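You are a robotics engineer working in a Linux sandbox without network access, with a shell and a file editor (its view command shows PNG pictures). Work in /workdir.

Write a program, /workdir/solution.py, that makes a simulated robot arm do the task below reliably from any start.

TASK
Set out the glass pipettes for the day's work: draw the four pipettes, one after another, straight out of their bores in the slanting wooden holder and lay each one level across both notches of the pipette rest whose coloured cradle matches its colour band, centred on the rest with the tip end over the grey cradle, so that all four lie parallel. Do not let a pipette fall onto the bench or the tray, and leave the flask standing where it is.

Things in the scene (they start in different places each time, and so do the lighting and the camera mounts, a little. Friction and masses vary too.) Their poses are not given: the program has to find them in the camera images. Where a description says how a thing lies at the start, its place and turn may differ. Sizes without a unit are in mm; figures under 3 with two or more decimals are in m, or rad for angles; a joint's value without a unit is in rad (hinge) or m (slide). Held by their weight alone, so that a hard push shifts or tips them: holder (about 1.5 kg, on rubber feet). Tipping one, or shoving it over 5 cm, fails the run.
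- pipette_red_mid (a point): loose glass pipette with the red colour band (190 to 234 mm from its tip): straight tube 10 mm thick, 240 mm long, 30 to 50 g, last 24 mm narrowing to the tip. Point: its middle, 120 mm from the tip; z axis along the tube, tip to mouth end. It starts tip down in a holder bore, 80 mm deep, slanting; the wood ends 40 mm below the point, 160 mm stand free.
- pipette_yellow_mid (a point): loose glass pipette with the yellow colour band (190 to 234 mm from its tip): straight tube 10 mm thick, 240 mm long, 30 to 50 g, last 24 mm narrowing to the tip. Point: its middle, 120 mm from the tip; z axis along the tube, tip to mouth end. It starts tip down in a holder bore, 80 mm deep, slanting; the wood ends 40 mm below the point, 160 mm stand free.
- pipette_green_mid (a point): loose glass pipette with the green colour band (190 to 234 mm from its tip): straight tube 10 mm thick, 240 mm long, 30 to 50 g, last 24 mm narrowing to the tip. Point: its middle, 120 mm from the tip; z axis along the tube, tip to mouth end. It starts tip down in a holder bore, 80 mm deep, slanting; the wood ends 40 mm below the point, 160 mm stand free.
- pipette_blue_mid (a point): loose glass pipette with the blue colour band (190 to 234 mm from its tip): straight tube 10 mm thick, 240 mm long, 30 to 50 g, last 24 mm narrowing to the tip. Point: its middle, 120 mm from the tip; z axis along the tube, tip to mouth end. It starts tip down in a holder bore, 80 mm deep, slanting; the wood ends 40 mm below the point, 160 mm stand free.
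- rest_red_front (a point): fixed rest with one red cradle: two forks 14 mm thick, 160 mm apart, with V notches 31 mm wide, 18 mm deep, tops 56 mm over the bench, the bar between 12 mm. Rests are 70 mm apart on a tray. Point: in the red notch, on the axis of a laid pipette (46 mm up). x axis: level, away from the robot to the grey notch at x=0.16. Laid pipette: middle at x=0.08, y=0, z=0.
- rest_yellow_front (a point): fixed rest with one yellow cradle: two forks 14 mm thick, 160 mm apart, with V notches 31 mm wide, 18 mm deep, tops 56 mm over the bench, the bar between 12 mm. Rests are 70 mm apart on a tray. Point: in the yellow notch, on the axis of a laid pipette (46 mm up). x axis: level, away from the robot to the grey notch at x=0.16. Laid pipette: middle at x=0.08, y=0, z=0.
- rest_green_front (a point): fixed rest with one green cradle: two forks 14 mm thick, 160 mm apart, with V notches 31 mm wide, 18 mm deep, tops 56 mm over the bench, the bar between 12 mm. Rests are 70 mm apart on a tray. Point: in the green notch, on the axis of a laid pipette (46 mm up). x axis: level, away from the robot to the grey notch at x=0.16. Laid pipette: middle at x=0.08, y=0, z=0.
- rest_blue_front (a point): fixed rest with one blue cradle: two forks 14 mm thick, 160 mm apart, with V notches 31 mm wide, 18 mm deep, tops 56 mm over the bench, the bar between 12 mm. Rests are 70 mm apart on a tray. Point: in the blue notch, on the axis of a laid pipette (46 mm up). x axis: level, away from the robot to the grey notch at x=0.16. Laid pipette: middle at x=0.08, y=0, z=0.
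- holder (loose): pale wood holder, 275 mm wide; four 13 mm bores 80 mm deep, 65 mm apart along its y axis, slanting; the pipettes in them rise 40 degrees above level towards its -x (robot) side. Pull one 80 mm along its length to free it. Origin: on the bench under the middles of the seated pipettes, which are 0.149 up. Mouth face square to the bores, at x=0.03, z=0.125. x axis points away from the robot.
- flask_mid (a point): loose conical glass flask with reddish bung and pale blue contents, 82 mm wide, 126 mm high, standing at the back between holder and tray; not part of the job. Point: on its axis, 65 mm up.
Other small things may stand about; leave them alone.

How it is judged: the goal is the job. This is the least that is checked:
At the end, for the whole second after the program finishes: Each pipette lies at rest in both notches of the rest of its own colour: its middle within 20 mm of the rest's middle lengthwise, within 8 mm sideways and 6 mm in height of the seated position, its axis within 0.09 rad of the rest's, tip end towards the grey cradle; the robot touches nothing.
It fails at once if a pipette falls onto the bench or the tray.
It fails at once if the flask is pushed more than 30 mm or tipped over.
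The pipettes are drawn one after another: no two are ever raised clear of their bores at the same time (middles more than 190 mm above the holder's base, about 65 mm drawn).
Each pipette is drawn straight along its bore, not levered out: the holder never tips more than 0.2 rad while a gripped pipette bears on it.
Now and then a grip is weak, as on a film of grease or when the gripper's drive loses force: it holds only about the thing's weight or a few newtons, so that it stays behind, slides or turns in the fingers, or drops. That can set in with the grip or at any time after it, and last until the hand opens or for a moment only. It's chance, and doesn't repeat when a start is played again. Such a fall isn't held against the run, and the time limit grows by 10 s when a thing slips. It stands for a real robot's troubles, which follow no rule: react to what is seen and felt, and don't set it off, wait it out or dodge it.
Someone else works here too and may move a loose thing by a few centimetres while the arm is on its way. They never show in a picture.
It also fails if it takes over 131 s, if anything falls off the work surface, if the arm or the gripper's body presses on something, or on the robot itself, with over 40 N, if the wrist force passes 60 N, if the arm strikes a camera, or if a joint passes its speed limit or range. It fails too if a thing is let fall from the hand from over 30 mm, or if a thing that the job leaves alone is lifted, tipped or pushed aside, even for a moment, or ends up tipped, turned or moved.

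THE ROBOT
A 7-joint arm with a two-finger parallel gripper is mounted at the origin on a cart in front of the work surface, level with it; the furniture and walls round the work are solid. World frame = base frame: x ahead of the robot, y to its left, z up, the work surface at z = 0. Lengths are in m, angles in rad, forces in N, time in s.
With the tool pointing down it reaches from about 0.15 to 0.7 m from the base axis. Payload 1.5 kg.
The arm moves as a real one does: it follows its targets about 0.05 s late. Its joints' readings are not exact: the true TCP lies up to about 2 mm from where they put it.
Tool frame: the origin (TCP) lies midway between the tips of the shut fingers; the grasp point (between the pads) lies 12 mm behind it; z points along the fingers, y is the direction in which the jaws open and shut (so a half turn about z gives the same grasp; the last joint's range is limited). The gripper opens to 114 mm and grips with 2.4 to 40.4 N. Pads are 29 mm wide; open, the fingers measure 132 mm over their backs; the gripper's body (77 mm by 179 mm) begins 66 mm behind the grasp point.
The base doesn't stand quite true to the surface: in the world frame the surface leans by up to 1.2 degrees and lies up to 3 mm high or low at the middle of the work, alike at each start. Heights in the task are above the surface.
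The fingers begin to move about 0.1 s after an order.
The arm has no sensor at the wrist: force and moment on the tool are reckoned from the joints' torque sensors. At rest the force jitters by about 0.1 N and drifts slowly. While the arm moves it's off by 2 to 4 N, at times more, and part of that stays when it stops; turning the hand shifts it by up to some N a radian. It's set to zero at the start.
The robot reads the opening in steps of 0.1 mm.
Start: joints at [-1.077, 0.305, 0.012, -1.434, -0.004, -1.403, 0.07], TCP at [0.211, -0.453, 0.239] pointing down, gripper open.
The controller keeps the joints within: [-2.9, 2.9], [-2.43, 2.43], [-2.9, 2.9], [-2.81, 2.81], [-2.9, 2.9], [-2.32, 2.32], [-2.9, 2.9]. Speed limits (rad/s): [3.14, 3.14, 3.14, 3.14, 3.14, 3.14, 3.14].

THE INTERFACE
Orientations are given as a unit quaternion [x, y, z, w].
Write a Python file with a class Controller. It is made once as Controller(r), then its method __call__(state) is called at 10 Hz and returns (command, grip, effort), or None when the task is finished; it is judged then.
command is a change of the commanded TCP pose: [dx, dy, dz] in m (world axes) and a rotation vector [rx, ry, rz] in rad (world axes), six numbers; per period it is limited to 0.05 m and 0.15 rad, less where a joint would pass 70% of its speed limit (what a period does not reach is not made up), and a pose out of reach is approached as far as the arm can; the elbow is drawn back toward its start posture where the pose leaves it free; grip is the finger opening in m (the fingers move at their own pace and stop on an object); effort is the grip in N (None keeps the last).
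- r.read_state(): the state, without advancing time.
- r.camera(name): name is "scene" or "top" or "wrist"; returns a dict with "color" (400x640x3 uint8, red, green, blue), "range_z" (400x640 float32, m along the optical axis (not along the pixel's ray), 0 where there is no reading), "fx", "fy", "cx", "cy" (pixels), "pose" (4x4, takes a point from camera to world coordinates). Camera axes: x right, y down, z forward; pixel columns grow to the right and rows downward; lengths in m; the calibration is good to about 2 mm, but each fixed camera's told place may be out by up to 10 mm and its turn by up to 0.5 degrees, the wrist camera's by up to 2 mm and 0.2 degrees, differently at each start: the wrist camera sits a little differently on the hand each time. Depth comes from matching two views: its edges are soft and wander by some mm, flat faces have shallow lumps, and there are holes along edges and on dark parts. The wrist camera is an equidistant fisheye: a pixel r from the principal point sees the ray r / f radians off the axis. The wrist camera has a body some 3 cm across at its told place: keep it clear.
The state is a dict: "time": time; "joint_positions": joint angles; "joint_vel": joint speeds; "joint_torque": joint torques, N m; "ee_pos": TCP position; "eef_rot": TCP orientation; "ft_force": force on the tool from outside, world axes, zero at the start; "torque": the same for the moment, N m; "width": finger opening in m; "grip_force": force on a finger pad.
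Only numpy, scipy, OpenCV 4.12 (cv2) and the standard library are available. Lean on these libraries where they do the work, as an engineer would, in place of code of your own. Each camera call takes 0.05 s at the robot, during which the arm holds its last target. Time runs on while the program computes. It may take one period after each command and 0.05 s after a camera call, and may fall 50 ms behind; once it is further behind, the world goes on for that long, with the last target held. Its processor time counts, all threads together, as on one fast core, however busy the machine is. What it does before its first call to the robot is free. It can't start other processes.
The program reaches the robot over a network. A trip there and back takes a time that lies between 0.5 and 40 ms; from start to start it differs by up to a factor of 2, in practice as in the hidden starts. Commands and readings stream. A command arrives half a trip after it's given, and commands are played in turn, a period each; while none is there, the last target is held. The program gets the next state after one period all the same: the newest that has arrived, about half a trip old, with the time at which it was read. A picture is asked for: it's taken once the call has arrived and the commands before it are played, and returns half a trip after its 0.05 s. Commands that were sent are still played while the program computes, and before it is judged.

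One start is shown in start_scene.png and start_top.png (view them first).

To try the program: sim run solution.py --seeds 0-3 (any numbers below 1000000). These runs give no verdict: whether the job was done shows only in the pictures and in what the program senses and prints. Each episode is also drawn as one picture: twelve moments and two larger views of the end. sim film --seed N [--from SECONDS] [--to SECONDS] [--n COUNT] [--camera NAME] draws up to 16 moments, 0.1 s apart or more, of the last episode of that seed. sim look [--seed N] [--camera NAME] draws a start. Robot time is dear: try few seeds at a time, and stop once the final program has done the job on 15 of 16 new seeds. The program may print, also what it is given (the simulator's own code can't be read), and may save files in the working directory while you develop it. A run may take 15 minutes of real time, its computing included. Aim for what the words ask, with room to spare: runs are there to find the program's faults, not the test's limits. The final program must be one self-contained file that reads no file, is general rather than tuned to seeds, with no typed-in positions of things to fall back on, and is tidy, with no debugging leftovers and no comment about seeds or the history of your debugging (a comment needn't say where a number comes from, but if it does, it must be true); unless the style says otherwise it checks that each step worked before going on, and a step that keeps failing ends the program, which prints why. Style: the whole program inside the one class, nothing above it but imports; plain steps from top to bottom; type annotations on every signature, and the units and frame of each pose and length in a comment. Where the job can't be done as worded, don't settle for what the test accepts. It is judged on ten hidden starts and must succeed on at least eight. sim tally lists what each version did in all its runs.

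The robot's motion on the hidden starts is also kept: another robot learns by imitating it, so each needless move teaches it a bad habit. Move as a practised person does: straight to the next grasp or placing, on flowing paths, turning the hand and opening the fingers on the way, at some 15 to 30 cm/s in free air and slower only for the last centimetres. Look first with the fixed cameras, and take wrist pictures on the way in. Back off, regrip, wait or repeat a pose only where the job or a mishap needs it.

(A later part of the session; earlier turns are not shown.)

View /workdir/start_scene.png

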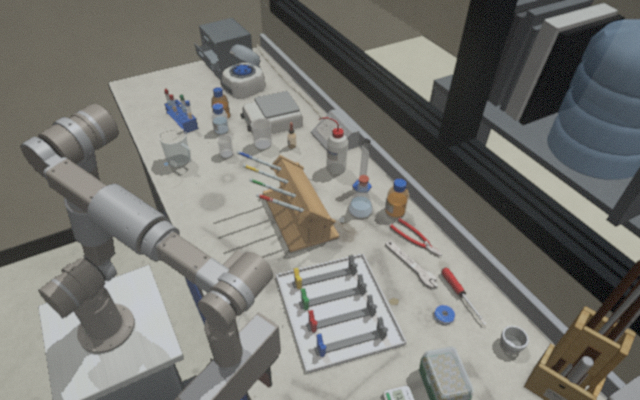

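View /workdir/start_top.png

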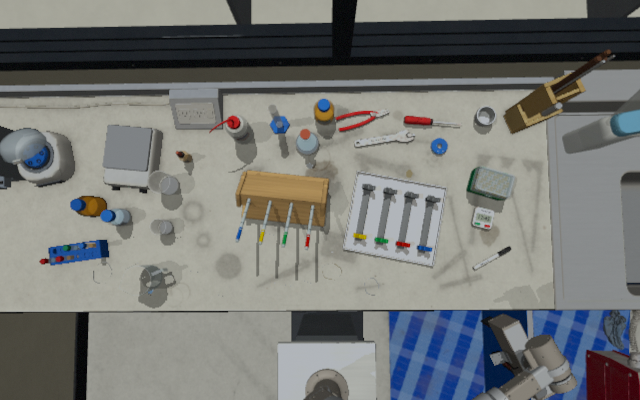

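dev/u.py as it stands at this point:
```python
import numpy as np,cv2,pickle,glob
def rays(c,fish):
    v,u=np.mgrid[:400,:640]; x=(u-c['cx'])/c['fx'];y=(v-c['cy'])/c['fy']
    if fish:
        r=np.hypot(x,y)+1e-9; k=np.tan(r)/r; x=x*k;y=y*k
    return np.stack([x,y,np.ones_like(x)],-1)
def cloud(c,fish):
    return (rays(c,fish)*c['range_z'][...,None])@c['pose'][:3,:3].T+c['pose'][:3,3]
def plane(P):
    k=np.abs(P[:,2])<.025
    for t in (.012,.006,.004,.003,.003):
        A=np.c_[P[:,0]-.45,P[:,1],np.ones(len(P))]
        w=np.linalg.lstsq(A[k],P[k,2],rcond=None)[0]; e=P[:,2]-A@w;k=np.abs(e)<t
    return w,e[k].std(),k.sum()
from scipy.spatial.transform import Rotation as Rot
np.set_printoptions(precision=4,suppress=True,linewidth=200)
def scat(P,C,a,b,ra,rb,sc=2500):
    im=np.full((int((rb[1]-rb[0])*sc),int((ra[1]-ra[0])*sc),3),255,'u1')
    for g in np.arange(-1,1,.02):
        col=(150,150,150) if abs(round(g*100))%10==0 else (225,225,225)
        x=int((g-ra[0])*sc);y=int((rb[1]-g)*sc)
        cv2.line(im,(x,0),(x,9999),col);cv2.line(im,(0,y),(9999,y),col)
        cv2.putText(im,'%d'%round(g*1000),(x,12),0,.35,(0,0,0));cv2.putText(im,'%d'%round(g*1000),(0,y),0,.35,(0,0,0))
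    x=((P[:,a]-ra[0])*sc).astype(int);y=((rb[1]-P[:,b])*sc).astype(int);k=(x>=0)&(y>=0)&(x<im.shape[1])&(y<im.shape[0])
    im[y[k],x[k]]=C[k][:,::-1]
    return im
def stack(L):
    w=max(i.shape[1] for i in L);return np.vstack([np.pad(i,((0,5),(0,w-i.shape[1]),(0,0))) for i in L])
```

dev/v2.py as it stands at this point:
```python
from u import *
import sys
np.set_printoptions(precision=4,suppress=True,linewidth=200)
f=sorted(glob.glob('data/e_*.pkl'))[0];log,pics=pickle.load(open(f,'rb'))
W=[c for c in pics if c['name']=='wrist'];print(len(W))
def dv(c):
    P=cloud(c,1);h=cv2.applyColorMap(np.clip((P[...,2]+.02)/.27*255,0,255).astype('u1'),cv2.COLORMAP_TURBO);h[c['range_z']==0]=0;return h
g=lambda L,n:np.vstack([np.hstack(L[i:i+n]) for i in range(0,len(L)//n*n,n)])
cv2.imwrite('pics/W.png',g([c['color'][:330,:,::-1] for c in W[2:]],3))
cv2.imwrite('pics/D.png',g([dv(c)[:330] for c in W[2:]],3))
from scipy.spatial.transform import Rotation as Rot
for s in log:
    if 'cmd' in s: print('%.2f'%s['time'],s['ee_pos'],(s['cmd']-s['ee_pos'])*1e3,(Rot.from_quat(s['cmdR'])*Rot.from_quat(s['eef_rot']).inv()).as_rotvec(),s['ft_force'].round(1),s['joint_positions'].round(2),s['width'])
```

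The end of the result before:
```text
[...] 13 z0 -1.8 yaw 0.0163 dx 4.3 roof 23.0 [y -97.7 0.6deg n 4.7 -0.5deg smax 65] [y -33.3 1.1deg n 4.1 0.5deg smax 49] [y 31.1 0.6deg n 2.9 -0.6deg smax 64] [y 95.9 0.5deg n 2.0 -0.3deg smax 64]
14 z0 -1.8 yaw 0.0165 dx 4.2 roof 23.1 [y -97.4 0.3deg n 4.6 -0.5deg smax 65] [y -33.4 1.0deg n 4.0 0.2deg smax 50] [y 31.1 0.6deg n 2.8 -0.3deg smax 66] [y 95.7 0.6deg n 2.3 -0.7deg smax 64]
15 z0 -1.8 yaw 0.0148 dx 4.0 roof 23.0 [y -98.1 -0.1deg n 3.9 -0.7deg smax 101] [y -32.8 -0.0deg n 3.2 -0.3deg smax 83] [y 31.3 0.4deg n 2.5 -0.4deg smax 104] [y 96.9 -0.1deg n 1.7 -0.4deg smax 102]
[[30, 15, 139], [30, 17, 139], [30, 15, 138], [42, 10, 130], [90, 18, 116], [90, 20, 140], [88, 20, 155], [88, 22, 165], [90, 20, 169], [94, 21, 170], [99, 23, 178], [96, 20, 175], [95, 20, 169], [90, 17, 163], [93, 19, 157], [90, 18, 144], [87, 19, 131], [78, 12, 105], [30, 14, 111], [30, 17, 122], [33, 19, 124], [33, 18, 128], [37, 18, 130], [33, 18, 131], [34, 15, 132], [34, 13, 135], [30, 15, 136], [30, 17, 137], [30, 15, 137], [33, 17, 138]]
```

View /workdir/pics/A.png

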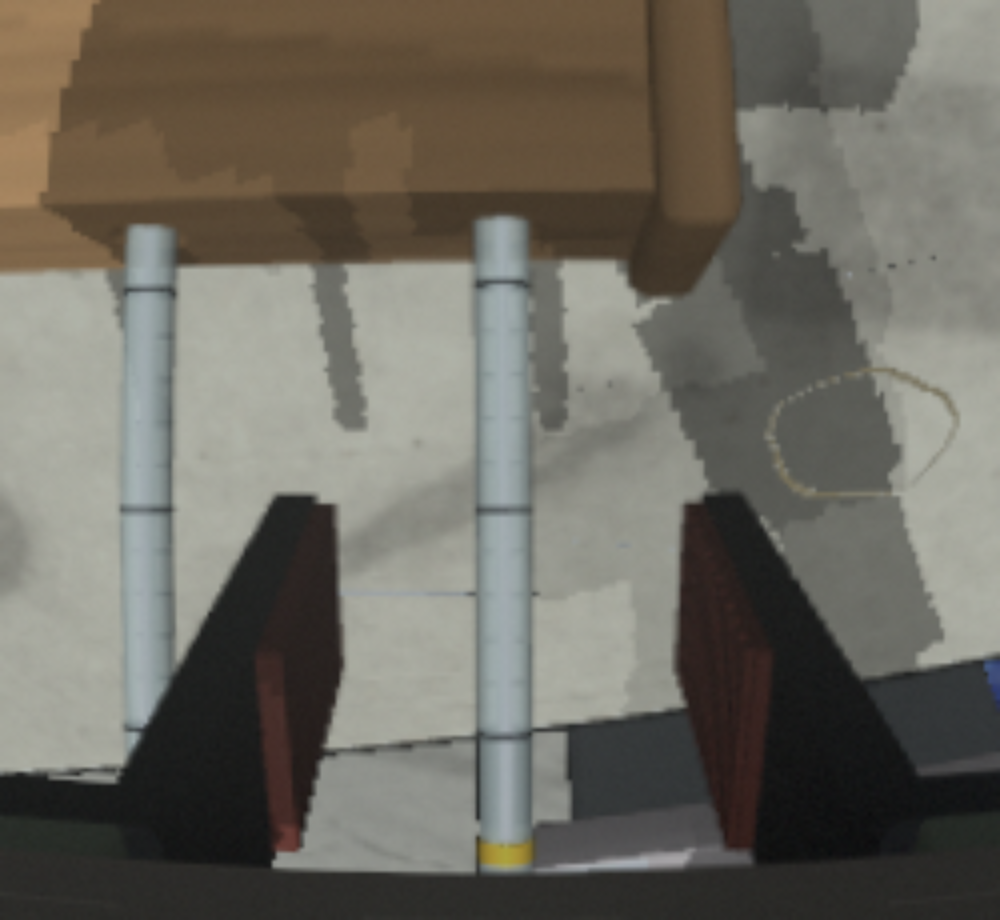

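```bash
cd /workdir; cat > solution.py <<'E'
import itertools
from collections import deque
from collections.abc import Generator

import cv2
import numpy as np
from scipy.optimize import least_squares
from scipy.spatial.transform import Rotation


class Controller:
    HUES = {"red": 1, "yellow": 26, "green": 69, "blue": 108}
    SLANT = np.radians(40)
    MIDDLE_HEIGHT = 0.149
    BAND_OFFSET = 0.092
    BORE_PITCH = 0.065
    REST_PITCH = 0.070
    SEAT_HEIGHT = 0.046
    GRIP_DEPTH = 0.018
    TILT = np.radians(20)
    OPENING = 0.045
    EFFORT = 20.0
    PERIOD = 0.1

    def __init__(self, r) -> None:
        self.robot = r
        self.steps = self.run()
        self.opening = self.OPENING
        self.bias = np.zeros(3)

    def __call__(self, state: dict):
        self.state = state
        try:
            return next(self.steps, None)
        except RuntimeError as reason:
            print("Stopped:", reason)
            return None

    def run(self):
        self.survey()
        for colour in self.bores:
            yield from self.grip_in_bore(colour)
            yield from self.draw(colour)
            yield from self.lay(colour)
        yield from self.halt()

    def survey(self):
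        top = self.robot.camera("top")
        wrist = self.robot.camera("wrist")
        tcp = self.frame(self.state["ee_pos"], Rotation.from_quat(self.state["eef_rot"]))
        self.sent = tcp
        hand = tcp @ self.frame([0, 0, -self.GRIP_DEPTH])
        self.mount = np.linalg.inv(hand) @ wrist["pose"]
        self.wrist_rays = self.rays(wrist, True)
        yaw, roll, pitch = Rotation.from_matrix(hand[:3, :3] * [1, -1, -1]).as_euler("ZXY")
        self.lead = np.r_[hand[:3, 3], yaw, roll, pitch]
        self.trail = deque([self.lead] * 5, maxlen=5)
        rays = self.rays(top, False)
        points = self.apply(top["pose"], (rays * top["range_z"][..., None])[top["range_z"] > 0][::7])
        near = (np.abs(points - [0.5, 0, 0]) < [0.25, 0.5, 0.03]).all(axis=1)
        bench = np.median(points[near, 2])
        height = self.MIDDLE_HEIGHT + self.BAND_OFFSET * np.sin(self.SLANT)
        row, self.bores = self.find_row(top, rays, bench, height, self.BORE_PITCH)
        self.holder = row @ self.frame([self.BAND_OFFSET * np.cos(self.SLANT), 0, 0])
        row, self.rests = self.find_row(top, rays, bench, self.SEAT_HEIGHT, self.REST_PITCH)
        self.tray = row @ self.frame([0.08, 0, 0])

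    def find_row(self, top, rays, bench, height, pitch):
        hsv = cv2.cvtColor(top["color"], cv2.COLOR_RGB2HSV)
        eye = top["pose"][:3, 3]
        candidates = []
        for colour in self.HUES:
            _, _, stats, centres = cv2.connectedComponentsWithStats(self.is_colour(hsv, colour).astype(np.uint8))
            centres = centres[(stats[:, cv2.CC_STAT_AREA] > 8) & (stats[:, cv2.CC_STAT_AREA] < 120)]
            sight = np.c_[(centres - [top["cx"], top["cy"]]) / [top["fx"], top["fy"]], np.ones(len(centres))]
            sight = sight @ top["pose"][:3, :3].T
            spots = (eye + sight * (bench + height - eye[2]) / sight[:, 2:])[:, :2]
            candidates.append(spots[(spots[:, 0] > 0.2) & (np.linalg.norm(spots, axis=1) < 0.8)])
        rows = np.array(list(itertools.product(*candidates)))
        places = (rows[..., 1].argsort(axis=1).argsort(axis=1) - 1.5)[..., None] * pitch
        centres = rows.mean(axis=1, keepdims=True)
        along = (places * (rows - centres)).sum(axis=1, keepdims=True)
        along /= np.linalg.norm(along, axis=2, keepdims=True)
        misfit = np.abs(rows - centres - places * along).max(axis=(1, 2))
        best = misfit.argmin()
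        yaw = np.arctan2(-along[best, 0, 0], along[best, 0, 1])
        offsets = {colour: y for y, colour in sorted(zip(places[best, :, 0], self.HUES))}
        return self.frame([*centres[best, 0], 0], Rotation.from_euler("z", yaw)), offsets

    def grip_in_bore(self, colour):
        self.opening = self.OPENING
        self.tube = self.bore(colour)
        hover = self.grip_pose(0.11)
        yield from self.move(self.beside_holder(hover), 0.28)
        yield from self.move(hover, 0.25)
        self.sight_bore(colour)
        yield from self.move(self.grip_pose(0.04), 0.16)
        self.sight_bore(colour)
        yield from self.move(self.grip_pose(0.0), 0.10)
        yield from self.settle()
        self.sight_bore(colour)
        self.opening = 0.0
        yield from self.move(self.grip_pose(0.0), 0.05)
        yield from self.wait_for_fingers()

    def draw(self, colour):
        self.look()
        start = self.lead.copy()
        back = np.r_[-self.tube[:3, 0], 0, 0, 0]
        yield from self.move(start + 0.06 * back, 0.10)
        self.look()
        yield from self.move(start + 0.12 * back, 0.12)
        self.look()

    def lay(self, colour):
        self.held = self.frame([0, 0, 0], Rotation.from_euler("y", self.TILT - self.SLANT) * Rotation.from_euler("x", np.pi))
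        hover = self.lay_pose(colour, 0.09)
        yield from self.move(self.beside_holder(hover), 0.22)
        yield from self.move(hover, 0.25)
        self.sight_tray(self.look())
        yield from self.move(self.lay_pose(colour, 0.025), 0.16)
        self.sight_tray(self.look())
        yield from self.move(self.lay_pose(colour, 0.002), 0.06)
        yield from self.settle()
        self.look()
        self.opening = self.OPENING
        while self.state["width"] < 0.025:
            yield self.tick()
        yield from self.move(self.lead + [0, 0, 0.07, 0, 0, 0], 0.2)
        self.look()

    def bore(self, colour):
        return self.holder @ self.frame([0, self.bores[colour], self.MIDDLE_HEIGHT], Rotation.from_euler("y", self.SLANT))

    def grip_pose(self, standoff):
        pose = np.r_[self.tube[:3, 3], self.heading(self.tube), 0, self.TILT]
        pose[:3] -= standoff * self.hand(pose)[:3, 2]
        return pose

    def lay_pose(self, colour, above):
        angle = np.arctan2(self.held[2, 0], self.held[0, 0])
        pose = np.r_[0, 0, 0, self.heading(self.tray), 0, -angle]
        seat = self.apply(self.tray, np.array([0, self.rests[colour], self.SEAT_HEIGHT + above]))
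        pose[:3] = seat - self.apply(self.hand(pose), self.held[:3, 3])
        return pose

    def beside_holder(self, goal):
        y0, y1 = self.apply(np.linalg.inv(self.holder), np.array([self.lead[:3], goal[:3]]))[:, 1]
        share = np.clip((-0.19 - y0) / (y1 - y0), 0.1, 0.9)
        via = self.lead + share * (goal - self.lead)
        via[2] = max(via[2], 0.21)
        if self.opening == 0:
            via[5] = goal[5]
        return via

    def look(self):
        picture = self.robot.camera("wrist")
        depth = picture["range_z"]
        valid = (depth > 0.1) & (depth < 0.6)
        valid[330:] = False
        local = self.wrist_rays[valid] * depth[valid][:, None]
        return {"points": self.apply(picture["pose"], local), "pose": picture["pose"],
                "hsv": cv2.cvtColor(picture["color"], cv2.COLOR_RGB2HSV)[valid]}

    def sight_bore(self, colour):
        view = self.look()
        hsv = view["hsv"]
        wood = view["points"][(np.abs(hsv[:, 0].astype(int) - 15) < 7) & (hsv[:, 1] > 70)][::11]
        local = self.apply(np.linalg.inv(self.holder), wood)
        wood = wood[(np.abs(local - [0.06, 0, 0.125]) < [0.12, 0.21, 0.035]).all(axis=1)]
        local = self.apply(np.linalg.inv(self.holder), wood)
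        x = np.median(local[local[:, 2] > np.percentile(local[:, 2], 85), 0]) - 0.048
        y = np.percentile(local[:, 1], [0.5, 99.5]).mean()
        self.holder = self.holder @ self.frame([x, y, 0])
        self.holder, _ = self.fit(self.holder, self.holder_distance, wood, [0, 2, 5])
        bore = self.bore(colour)
        glass = self.apply(np.linalg.inv(bore), view["points"][self.is_glass(hsv)])
        glass = glass[(np.abs(glass - [-0.02, 0, 0]) < [0.05, 0.025, 0.012]).all(axis=1)]
        y = np.median(glass[:, 1])
        crest = glass[np.abs(glass[:, 1] - y) < 0.002]
        z = np.median(crest[:, 2]) - 0.0047
        self.tube = bore @ self.frame([0, y, z])
        print("bore", colour, len(wood), len(glass), self.tube[:3, 3].round(4), round(self.heading(self.tube), 3), round(y, 4), round(z, 4))

    def holder_distance(self, p):
        x, z = p[:, 0], p[:, 2] - self.MIDDLE_HEIGHT
        roof = x * np.sin(self.SLANT) + z * np.cos(self.SLANT) - 0.023
        face = 0.04 - x * np.cos(self.SLANT) + z * np.sin(self.SLANT)
        return np.maximum(roof, face)

    def sight_tray(self, view):
        points = view["points"][~self.is_glass(view["hsv"])][::2]
        local = self.apply(np.linalg.inv(self.tray), points)
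        local[:, 0] = np.abs(local[:, 0])
        forks = points[(np.abs(local - [0.08, 0, 0.043]) < [0.035, 0.145, 0.022]).all(axis=1)]
        self.tray, share = self.fit(self.tray, self.fork_distance, forks, [0, 1, 2, 5])
        print("tray", len(forks), share, self.tray[:3, 3].round(4), round(self.heading(self.tray), 3))

    def fork_distance(self, p):
        x = np.abs(np.abs(p[:, 0]) - 0.08)
        y = np.abs(np.abs(np.abs(p[:, 1]) - self.REST_PITCH) - self.REST_PITCH / 2)
        notch = ((p[:, 2] - 0.038) * 15.5 - y * 18) / np.hypot(15.5, 18)
        return np.max([x - 0.007, y - 0.018, p[:, 2] - 0.056, notch], axis=0)

    def fit(self, frame, distance, points, free):
        local = self.apply(np.linalg.inv(frame), points[::1 + len(points) // 600])

        def shift(values):
            twist = np.zeros(6)
            twist[free] = values
            return self.frame(twist[:3], Rotation.from_rotvec(twist[3:]))

        def misfit(values):
            return distance(self.apply(np.linalg.inv(shift(values)), local))

        values = np.zeros(len(free))
        for scale in (0.005, 0.001):
            result = least_squares(misfit, values, loss="cauchy", f_scale=scale, x_scale=np.where(np.array(free) < 3, 0.01, 0.1), max_nfev=12, ftol=1e-3)
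            values = result.x
        return frame @ shift(values), np.mean(np.abs(result.fun) < 0.002)

    def is_colour(self, hsv, colour):
        turn = (hsv[..., 0].astype(int) - self.HUES[colour] + 90) % 180 - 90
        return (np.abs(turn) < 6) & (hsv[..., 1] > 150) & (hsv[..., 2] > 35)

    def is_glass(self, hsv):
        return (hsv[..., 0] > 70) & (hsv[..., 0] < 120) & (hsv[..., 1] > 8) & (hsv[..., 1] < 90) & (hsv[..., 2] > 60)

    def move(self, goal, speed):
        while True:
            gap = goal - self.lead
            periods = max(np.linalg.norm(gap[:3]) / speed, np.linalg.norm(gap[3:]) / 0.9) / self.PERIOD
            self.lead = self.lead + gap / max(round(periods), 1)
            yield self.tick()
            if round(periods) <= 1:
                return

    def halt(self):
        for _ in range(self.trail.maxlen):
            yield self.tick()

    def settle(self):
        yield from self.halt()
        yield self.tick()
        tcp = self.apply(self.hand(self.lead), np.array([0, 0, self.GRIP_DEPTH]))
        print("settle", (tcp - self.state["ee_pos"]).round(4))
        self.bias += tcp - self.state["ee_pos"]

    def wait_for_fingers(self):
        for _ in range(15):
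            before = self.state["width"]
            yield self.tick()
            if before < 0.02 and abs(self.state["width"] - before) < 0.0005:
                return

    def tick(self):
        self.trail.append(self.lead)
        tcp = self.hand(np.mean(self.trail, axis=0)) @ self.frame([0, 0, self.GRIP_DEPTH])
        tcp[:3, 3] += self.bias
        turn = Rotation.from_matrix(tcp[:3, :3] @ self.sent[:3, :3].T).as_rotvec()
        command = np.r_[tcp[:3, 3] - self.sent[:3, 3], turn]
        self.sent = tcp
        return command, self.opening, self.EFFORT

    def hand(self, pose):
        return self.frame(pose[:3], Rotation.from_euler("ZXY", pose[3:]) * Rotation.from_euler("x", np.pi))

    @staticmethod
    def frame(origin, rotation=None):
        frame = np.eye(4)
        frame[:3, 3] = origin
        if rotation is not None:
            frame[:3, :3] = rotation.as_matrix()
        return frame

    @staticmethod
    def apply(frame, points):
        return points @ frame[:3, :3].T + frame[:3, 3]

    @staticmethod
    def heading(frame):
        return np.arctan2(frame[1, 0], frame[0, 0])

    @staticmethod
    def rays(picture, fisheye):
        v, u = np.indices(picture["range_z"].shape)
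        x, y = (u - picture["cx"]) / picture["fx"], (v - picture["cy"]) / picture["fy"]
        angle = np.maximum(np.hypot(x, y), 1e-9)
        stretch = np.tan(angle) / angle if fisheye else 1.0
        return np.stack([x * stretch, y * stretch, np.ones_like(x)], axis=-1)
E
cat > dev/mk.sh <<'E'
#!/bin/bash
# build dev/rec.py = solution + recorder (+ optional extra file)
cd /workdir; cat solution.py dev/recorder.py $1 > dev/rec.py
E
cat > dev/recorder.py <<'E'


import pickle, time, sys
Base = Controller
class Spy:
    def __init__(s, r, c): s.r = r; s.c = c
    def read_state(s): return s.r.read_state()
    def camera(s, n):
        p = s.r.camera(n); f = sys._getframe(1); names = []
        while f and f.f_code.co_name != '__call__': names.append(f.f_code.co_name); f = f.f_back
        s.c.pics.append(dict(p, name=n, st=s.c.state, who=names)); return p
class Controller(Base):
    def __init__(s, r):
        s.pics = []; s.log = []; super().__init__(Spy(r, s))
    def __call__(s, st):
        t = time.process_time()
        try: out = super().__call__(st)
        except Exception:
            import traceback; traceback.print_exc(file=sys.stdout); out = None
        s.log.append(dict(st, out=out, cpu=time.process_time() - t))
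        if out is None:
            s.robot.camera('top'); s.robot.camera('scene')
            n = 'r_%d' % time.time_ns(); print('saved', n, 'max cpu %.3f' % max(l['cpu'] for l in s.log[1:]))
            pickle.dump((s.log, s.pics), open('/workdir/data/%s.pkl' % n, 'wb'))
        return out
E
chmod +x dev/mk.sh; dev/mk.sh; sim run dev/rec.py --seeds 0-1
```

```text
seed 0: stopped at 41.19 s: the program stopped with an error, or used up its computing time (41.19 s, 0.09 s of it while the program computed)
  peaks (forces smoothed over 0.04 s; joint_speed as a share of its limit): {'wrist_N': 5.6, 'joint_speed': 0.35}
  printed:
    Traceback (most recent call last):
      File "/workdir/dev/rec.py", line 314, in __call__
        pickle.dump((s.log, s.pics), open('/workdir/data/%s.pkl' % n, 'wb'))
        ~~~~~~~~~~~^^^^^^^^^^^^^^^^^^^^^^^^^^^^^^^^^^^^^^^^^^^^^^^^^^^^^^^^^
    OSError: [Errno 27] File too large
    bore blue 1827 605 [0.4557 0.033  0.1496] -0.38 -0.0012 -0.0006
    bore blue 2770 1339 [0.4565 0.0342 0.1497] -0.38 0.001 -0.0007
    settle [ 0.0015  0.0017 -0.0031]
    bore blue 4934 1963 [0.4569 0.0335 0.1499] -0.378 0.0034 -0.0005
    tray 2046 0.8984375 [ 0.5783 -0.2681  0.0015] -0.046
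    tray 1471 0.845213849287169 [ 0.579  -0.2679  0.0025] -0.047
    settle [-0.0002  0.0005  0.001 ]
    bore green 2147 254 [0.4803 0.0936 0.1496] -0.379 0.0 -0.0003
    bore green 2933 1327 [0.4805 0.0941 0.1496] -0.381 0.0003 -0.0005
    settle [-0.0006  0.0016  0.0001]
    bore green 5989 2008 [0.4809 0.0937 0.1498] -0.38 0.0012 -0.0006
    tray 2097 0.8171428571428572 [ 0.5782 -0.2683  0.0013] -0.045
    tray 1365 0.8197802197802198 [ 0.5788 -0.2683  0.0016] -0.048
    settle [ 0.0006 -0.0013 -0.0003]
    bore red 2288 227 [0.5041 0.1536 0.1496] -0.379 -0.0004 -0.0003
    bore red 2930 1222 [0.5045 0.1547 0.1492] -0.379 -0.0003 -0.0008
    settle [-0.0007  0.0013  0.0003]
    bore red 5983 1988 [0.5049 0.154  0.1496] -0.385 -0.001 -0.0004
    tray 1892 0.718816067653277 [ 0.5779 -0.2685  0.0014] -0.045
    tray 1167 0.8133561643835616 [ 0.5786 -0.2687  0.0012] -0.045
    settle [ 0.0006 -0.0016 -0.0004]
    bore yellow 2231 234 [0.5283 0.2142 0.1492] -0.378 -0.0013 -0.0003
    bore yellow 2609 1396 [0.5288 0.2148 0.1489] -0.381 -0.0015 -0.001
    settle [-0.0007  0.0011  0.0004]
    bore yellow 4942 1985 [0.5292 0.2143 0.1492] -0.383 -0.0034 -0.0008
    tray 1548 0.6782945736434108 [ 0.5781 -0.2689  0.0011] -0.046
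    tray 1009 0.7445544554455445 [ 0.5784 -0.2694  0.0008] -0.044
    settle [ 0.0008 -0.0014 -0.0002]
    saved r_1799222659697056941 max cpu 0.281
seed 1: ran (32.8 s)
  peaks (forces smoothed over 0.04 s; joint_speed as a share of its limit): {'wrist_N': 36.87, 'joint_speed': 0.65}
  printed:
    numpy/_core/fromnumeric.py:3860: RuntimeWarning: Mean of empty slice.
      return _methods._mean(a, axis=axis, dtype=dtype,
    numpy/_core/_methods.py:144: RuntimeWarning: invalid value encountered in scalar divide
      ret = ret.dtype.type(ret / rcount)
    bore red 1955 308 [0.5878 0.0952 0.1501] -0.043 0.001 -0.0005
    bore red 2702 254 [0.5881 0.0967 0.1503] -0.045 0.0027 -0.0003
    settle [ 0.0016  0.002  -0.0016]
    bore red 4979 504 [0.5884 0.0965 0.1501] -0.043 0.0038 -0.0002
    tray 1944 0.8436213991769548 [ 0.5419 -0.246   0.0029] 0.088
    tray 2231 0.8458781362007168 [ 0.5423 -0.2466  0.0031] 0.095
    settle [ 0.0015  0.002  -0.0002]
    bore green 2658 18 [0.6132 0.0696 0.1507] 0.121 -0.0153 0.0
    bore green 3471 18 [0.6129 0.0707 0.1512] 0.121 -0.0016 0.0002
    settle [-0.0023 -0.0025 -0.0001]
    bore green 5845 386 [0.6132 0.0698 0.1506] 0.12 -0.0018 0.0001
    tray 1821 0.6820175438596491 [ 0.5417 -0.2465  0.0024] 0.094
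    tray 2548 0.7254901960784313 [ 0.5418 -0.2462  0.0023] 0.09
    settle [ 0.0004  0.0009 -0.0003]
    bore yellow 2571 180 [0.6044 0.1335 0.1506] 0.118 -0.0027 -0.0004
    bore yellow 2999 215 [0.6052 0.1328 0.1506] 0.119 -0.0068 -0.0002
    settle [-0.0006 -0.001   0.0004]
    bore yellow 5928 407 [0.6053 0.1339 0.1503] 0.119 -0.0047 -0.0002
    tray 2398 0.625 [ 0.5418 -0.2464  0.0026] 0.09
    tray 2714 0.6408839779005525 [ 0.542  -0.2467  0.002 ] 0.093
    settle [ 0.0006  0.0001 -0.0002]
    bore blue 1920 0 [nan nan nan] 0.951 nan nan
    Traceback (most recent call last):
      File "/workdir/dev/rec.py", line 307, in __call__
        try: out = super().__call__(st)
                   ~~~~~~~~~~~~~~~~^^^^
      File "/workdir/dev/rec.py", line 34, in __call__
        return next(self.steps, None)
      File "/workdir/dev/rec.py", line 42, in run
        yield from self.grip_in_bore(colour)
      File "/workdir/dev/rec.py", line 97, in grip_in_bore
        yield from self.move(self.grip_pose(0.04), 0.16)
      File "/workdir/dev/rec.py", line 233, in move
        self.lead = self.lead + gap / max(round(periods), 1)
                                          ~~~~~^^^^^^^^^
    ValueError: cannot convert float NaN to integer
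    saved r_1799222893530721041 max cpu 0.155
seed 0 drawn, picture: /workdir/pics/film_10_0.png
seed 1 drawn, picture: /workdir/pics/film_10_1.png
2 run
```

```bash
cd /workdir; ls -la data; ulimit -f; cat > dev/sheet.py <<'E'
from u import *
import sys
log,pics=pickle.load(open(sorted(glob.glob('data/r_*.pkl'))[-1] if sys.argv[1]=='last' else 'data/%s.pkl'%sys.argv[1],'rb'))
a,b=(int(x) for x in sys.argv[2:4])
L=[]
for i,c in list(enumerate(pics))[a:b]:
    im=c['color'][:340,:,::-1].copy();cv2.putText(im,'%d %.1f %s'%(i,c['st']['time'],'/'.join(c['who'][:3])),(0,330),0,.5,(0,255,255));L.append(im)
while len(L)%3:L.append(L[0]*0)
cv2.imwrite('pics/W.png',np.vstack([np.hstack(L[i:i+3]) for i in range(0,len(L),3)]))
E
python3 dev/sheet.py last 0 15
```

View /workdir/pics/W.png

View /workdir/pics/film_10_0.png

View /workdir/pics/film_10_1.png

```text
total 267176
drwxr-xr-x 2 agent agent     4096 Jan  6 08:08 .
drwxr-xr-x 5 agent agent     4096 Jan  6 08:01 ..
-rw-r--r-- 1 agent agent 48461838 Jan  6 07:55 e_1799222125434152936.pkl
-rw-r--r-- 1 agent agent 52051542 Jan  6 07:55 e_1799222134229382326.pkl
-rw-r--r-- 1 agent agent  7170114 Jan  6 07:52 p_1799221919848134089.pkl
-rw-r--r-- 1 agent agent  7170114 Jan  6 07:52 p_1799221920330294969.pkl
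-rw-r--r-- 1 agent agent  7170114 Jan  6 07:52 p_1799221921235875761.pkl
-rw-r--r-- 1 agent agent  7170114 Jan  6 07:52 p_1799221921632060962.pkl
-rw-r--r-- 1 agent agent  7170114 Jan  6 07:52 p_1799221934973567032.pkl
-rw-r--r-- 1 agent agent  7170114 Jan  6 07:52 p_1799221935036583046.pkl
-rw-r--r-- 1 agent agent 67108864 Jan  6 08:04 r_1799222659697056941.pkl
-rw-r--r-- 1 agent agent 62921575 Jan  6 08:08 r_1799222893530721041.pkl
unlimited
```

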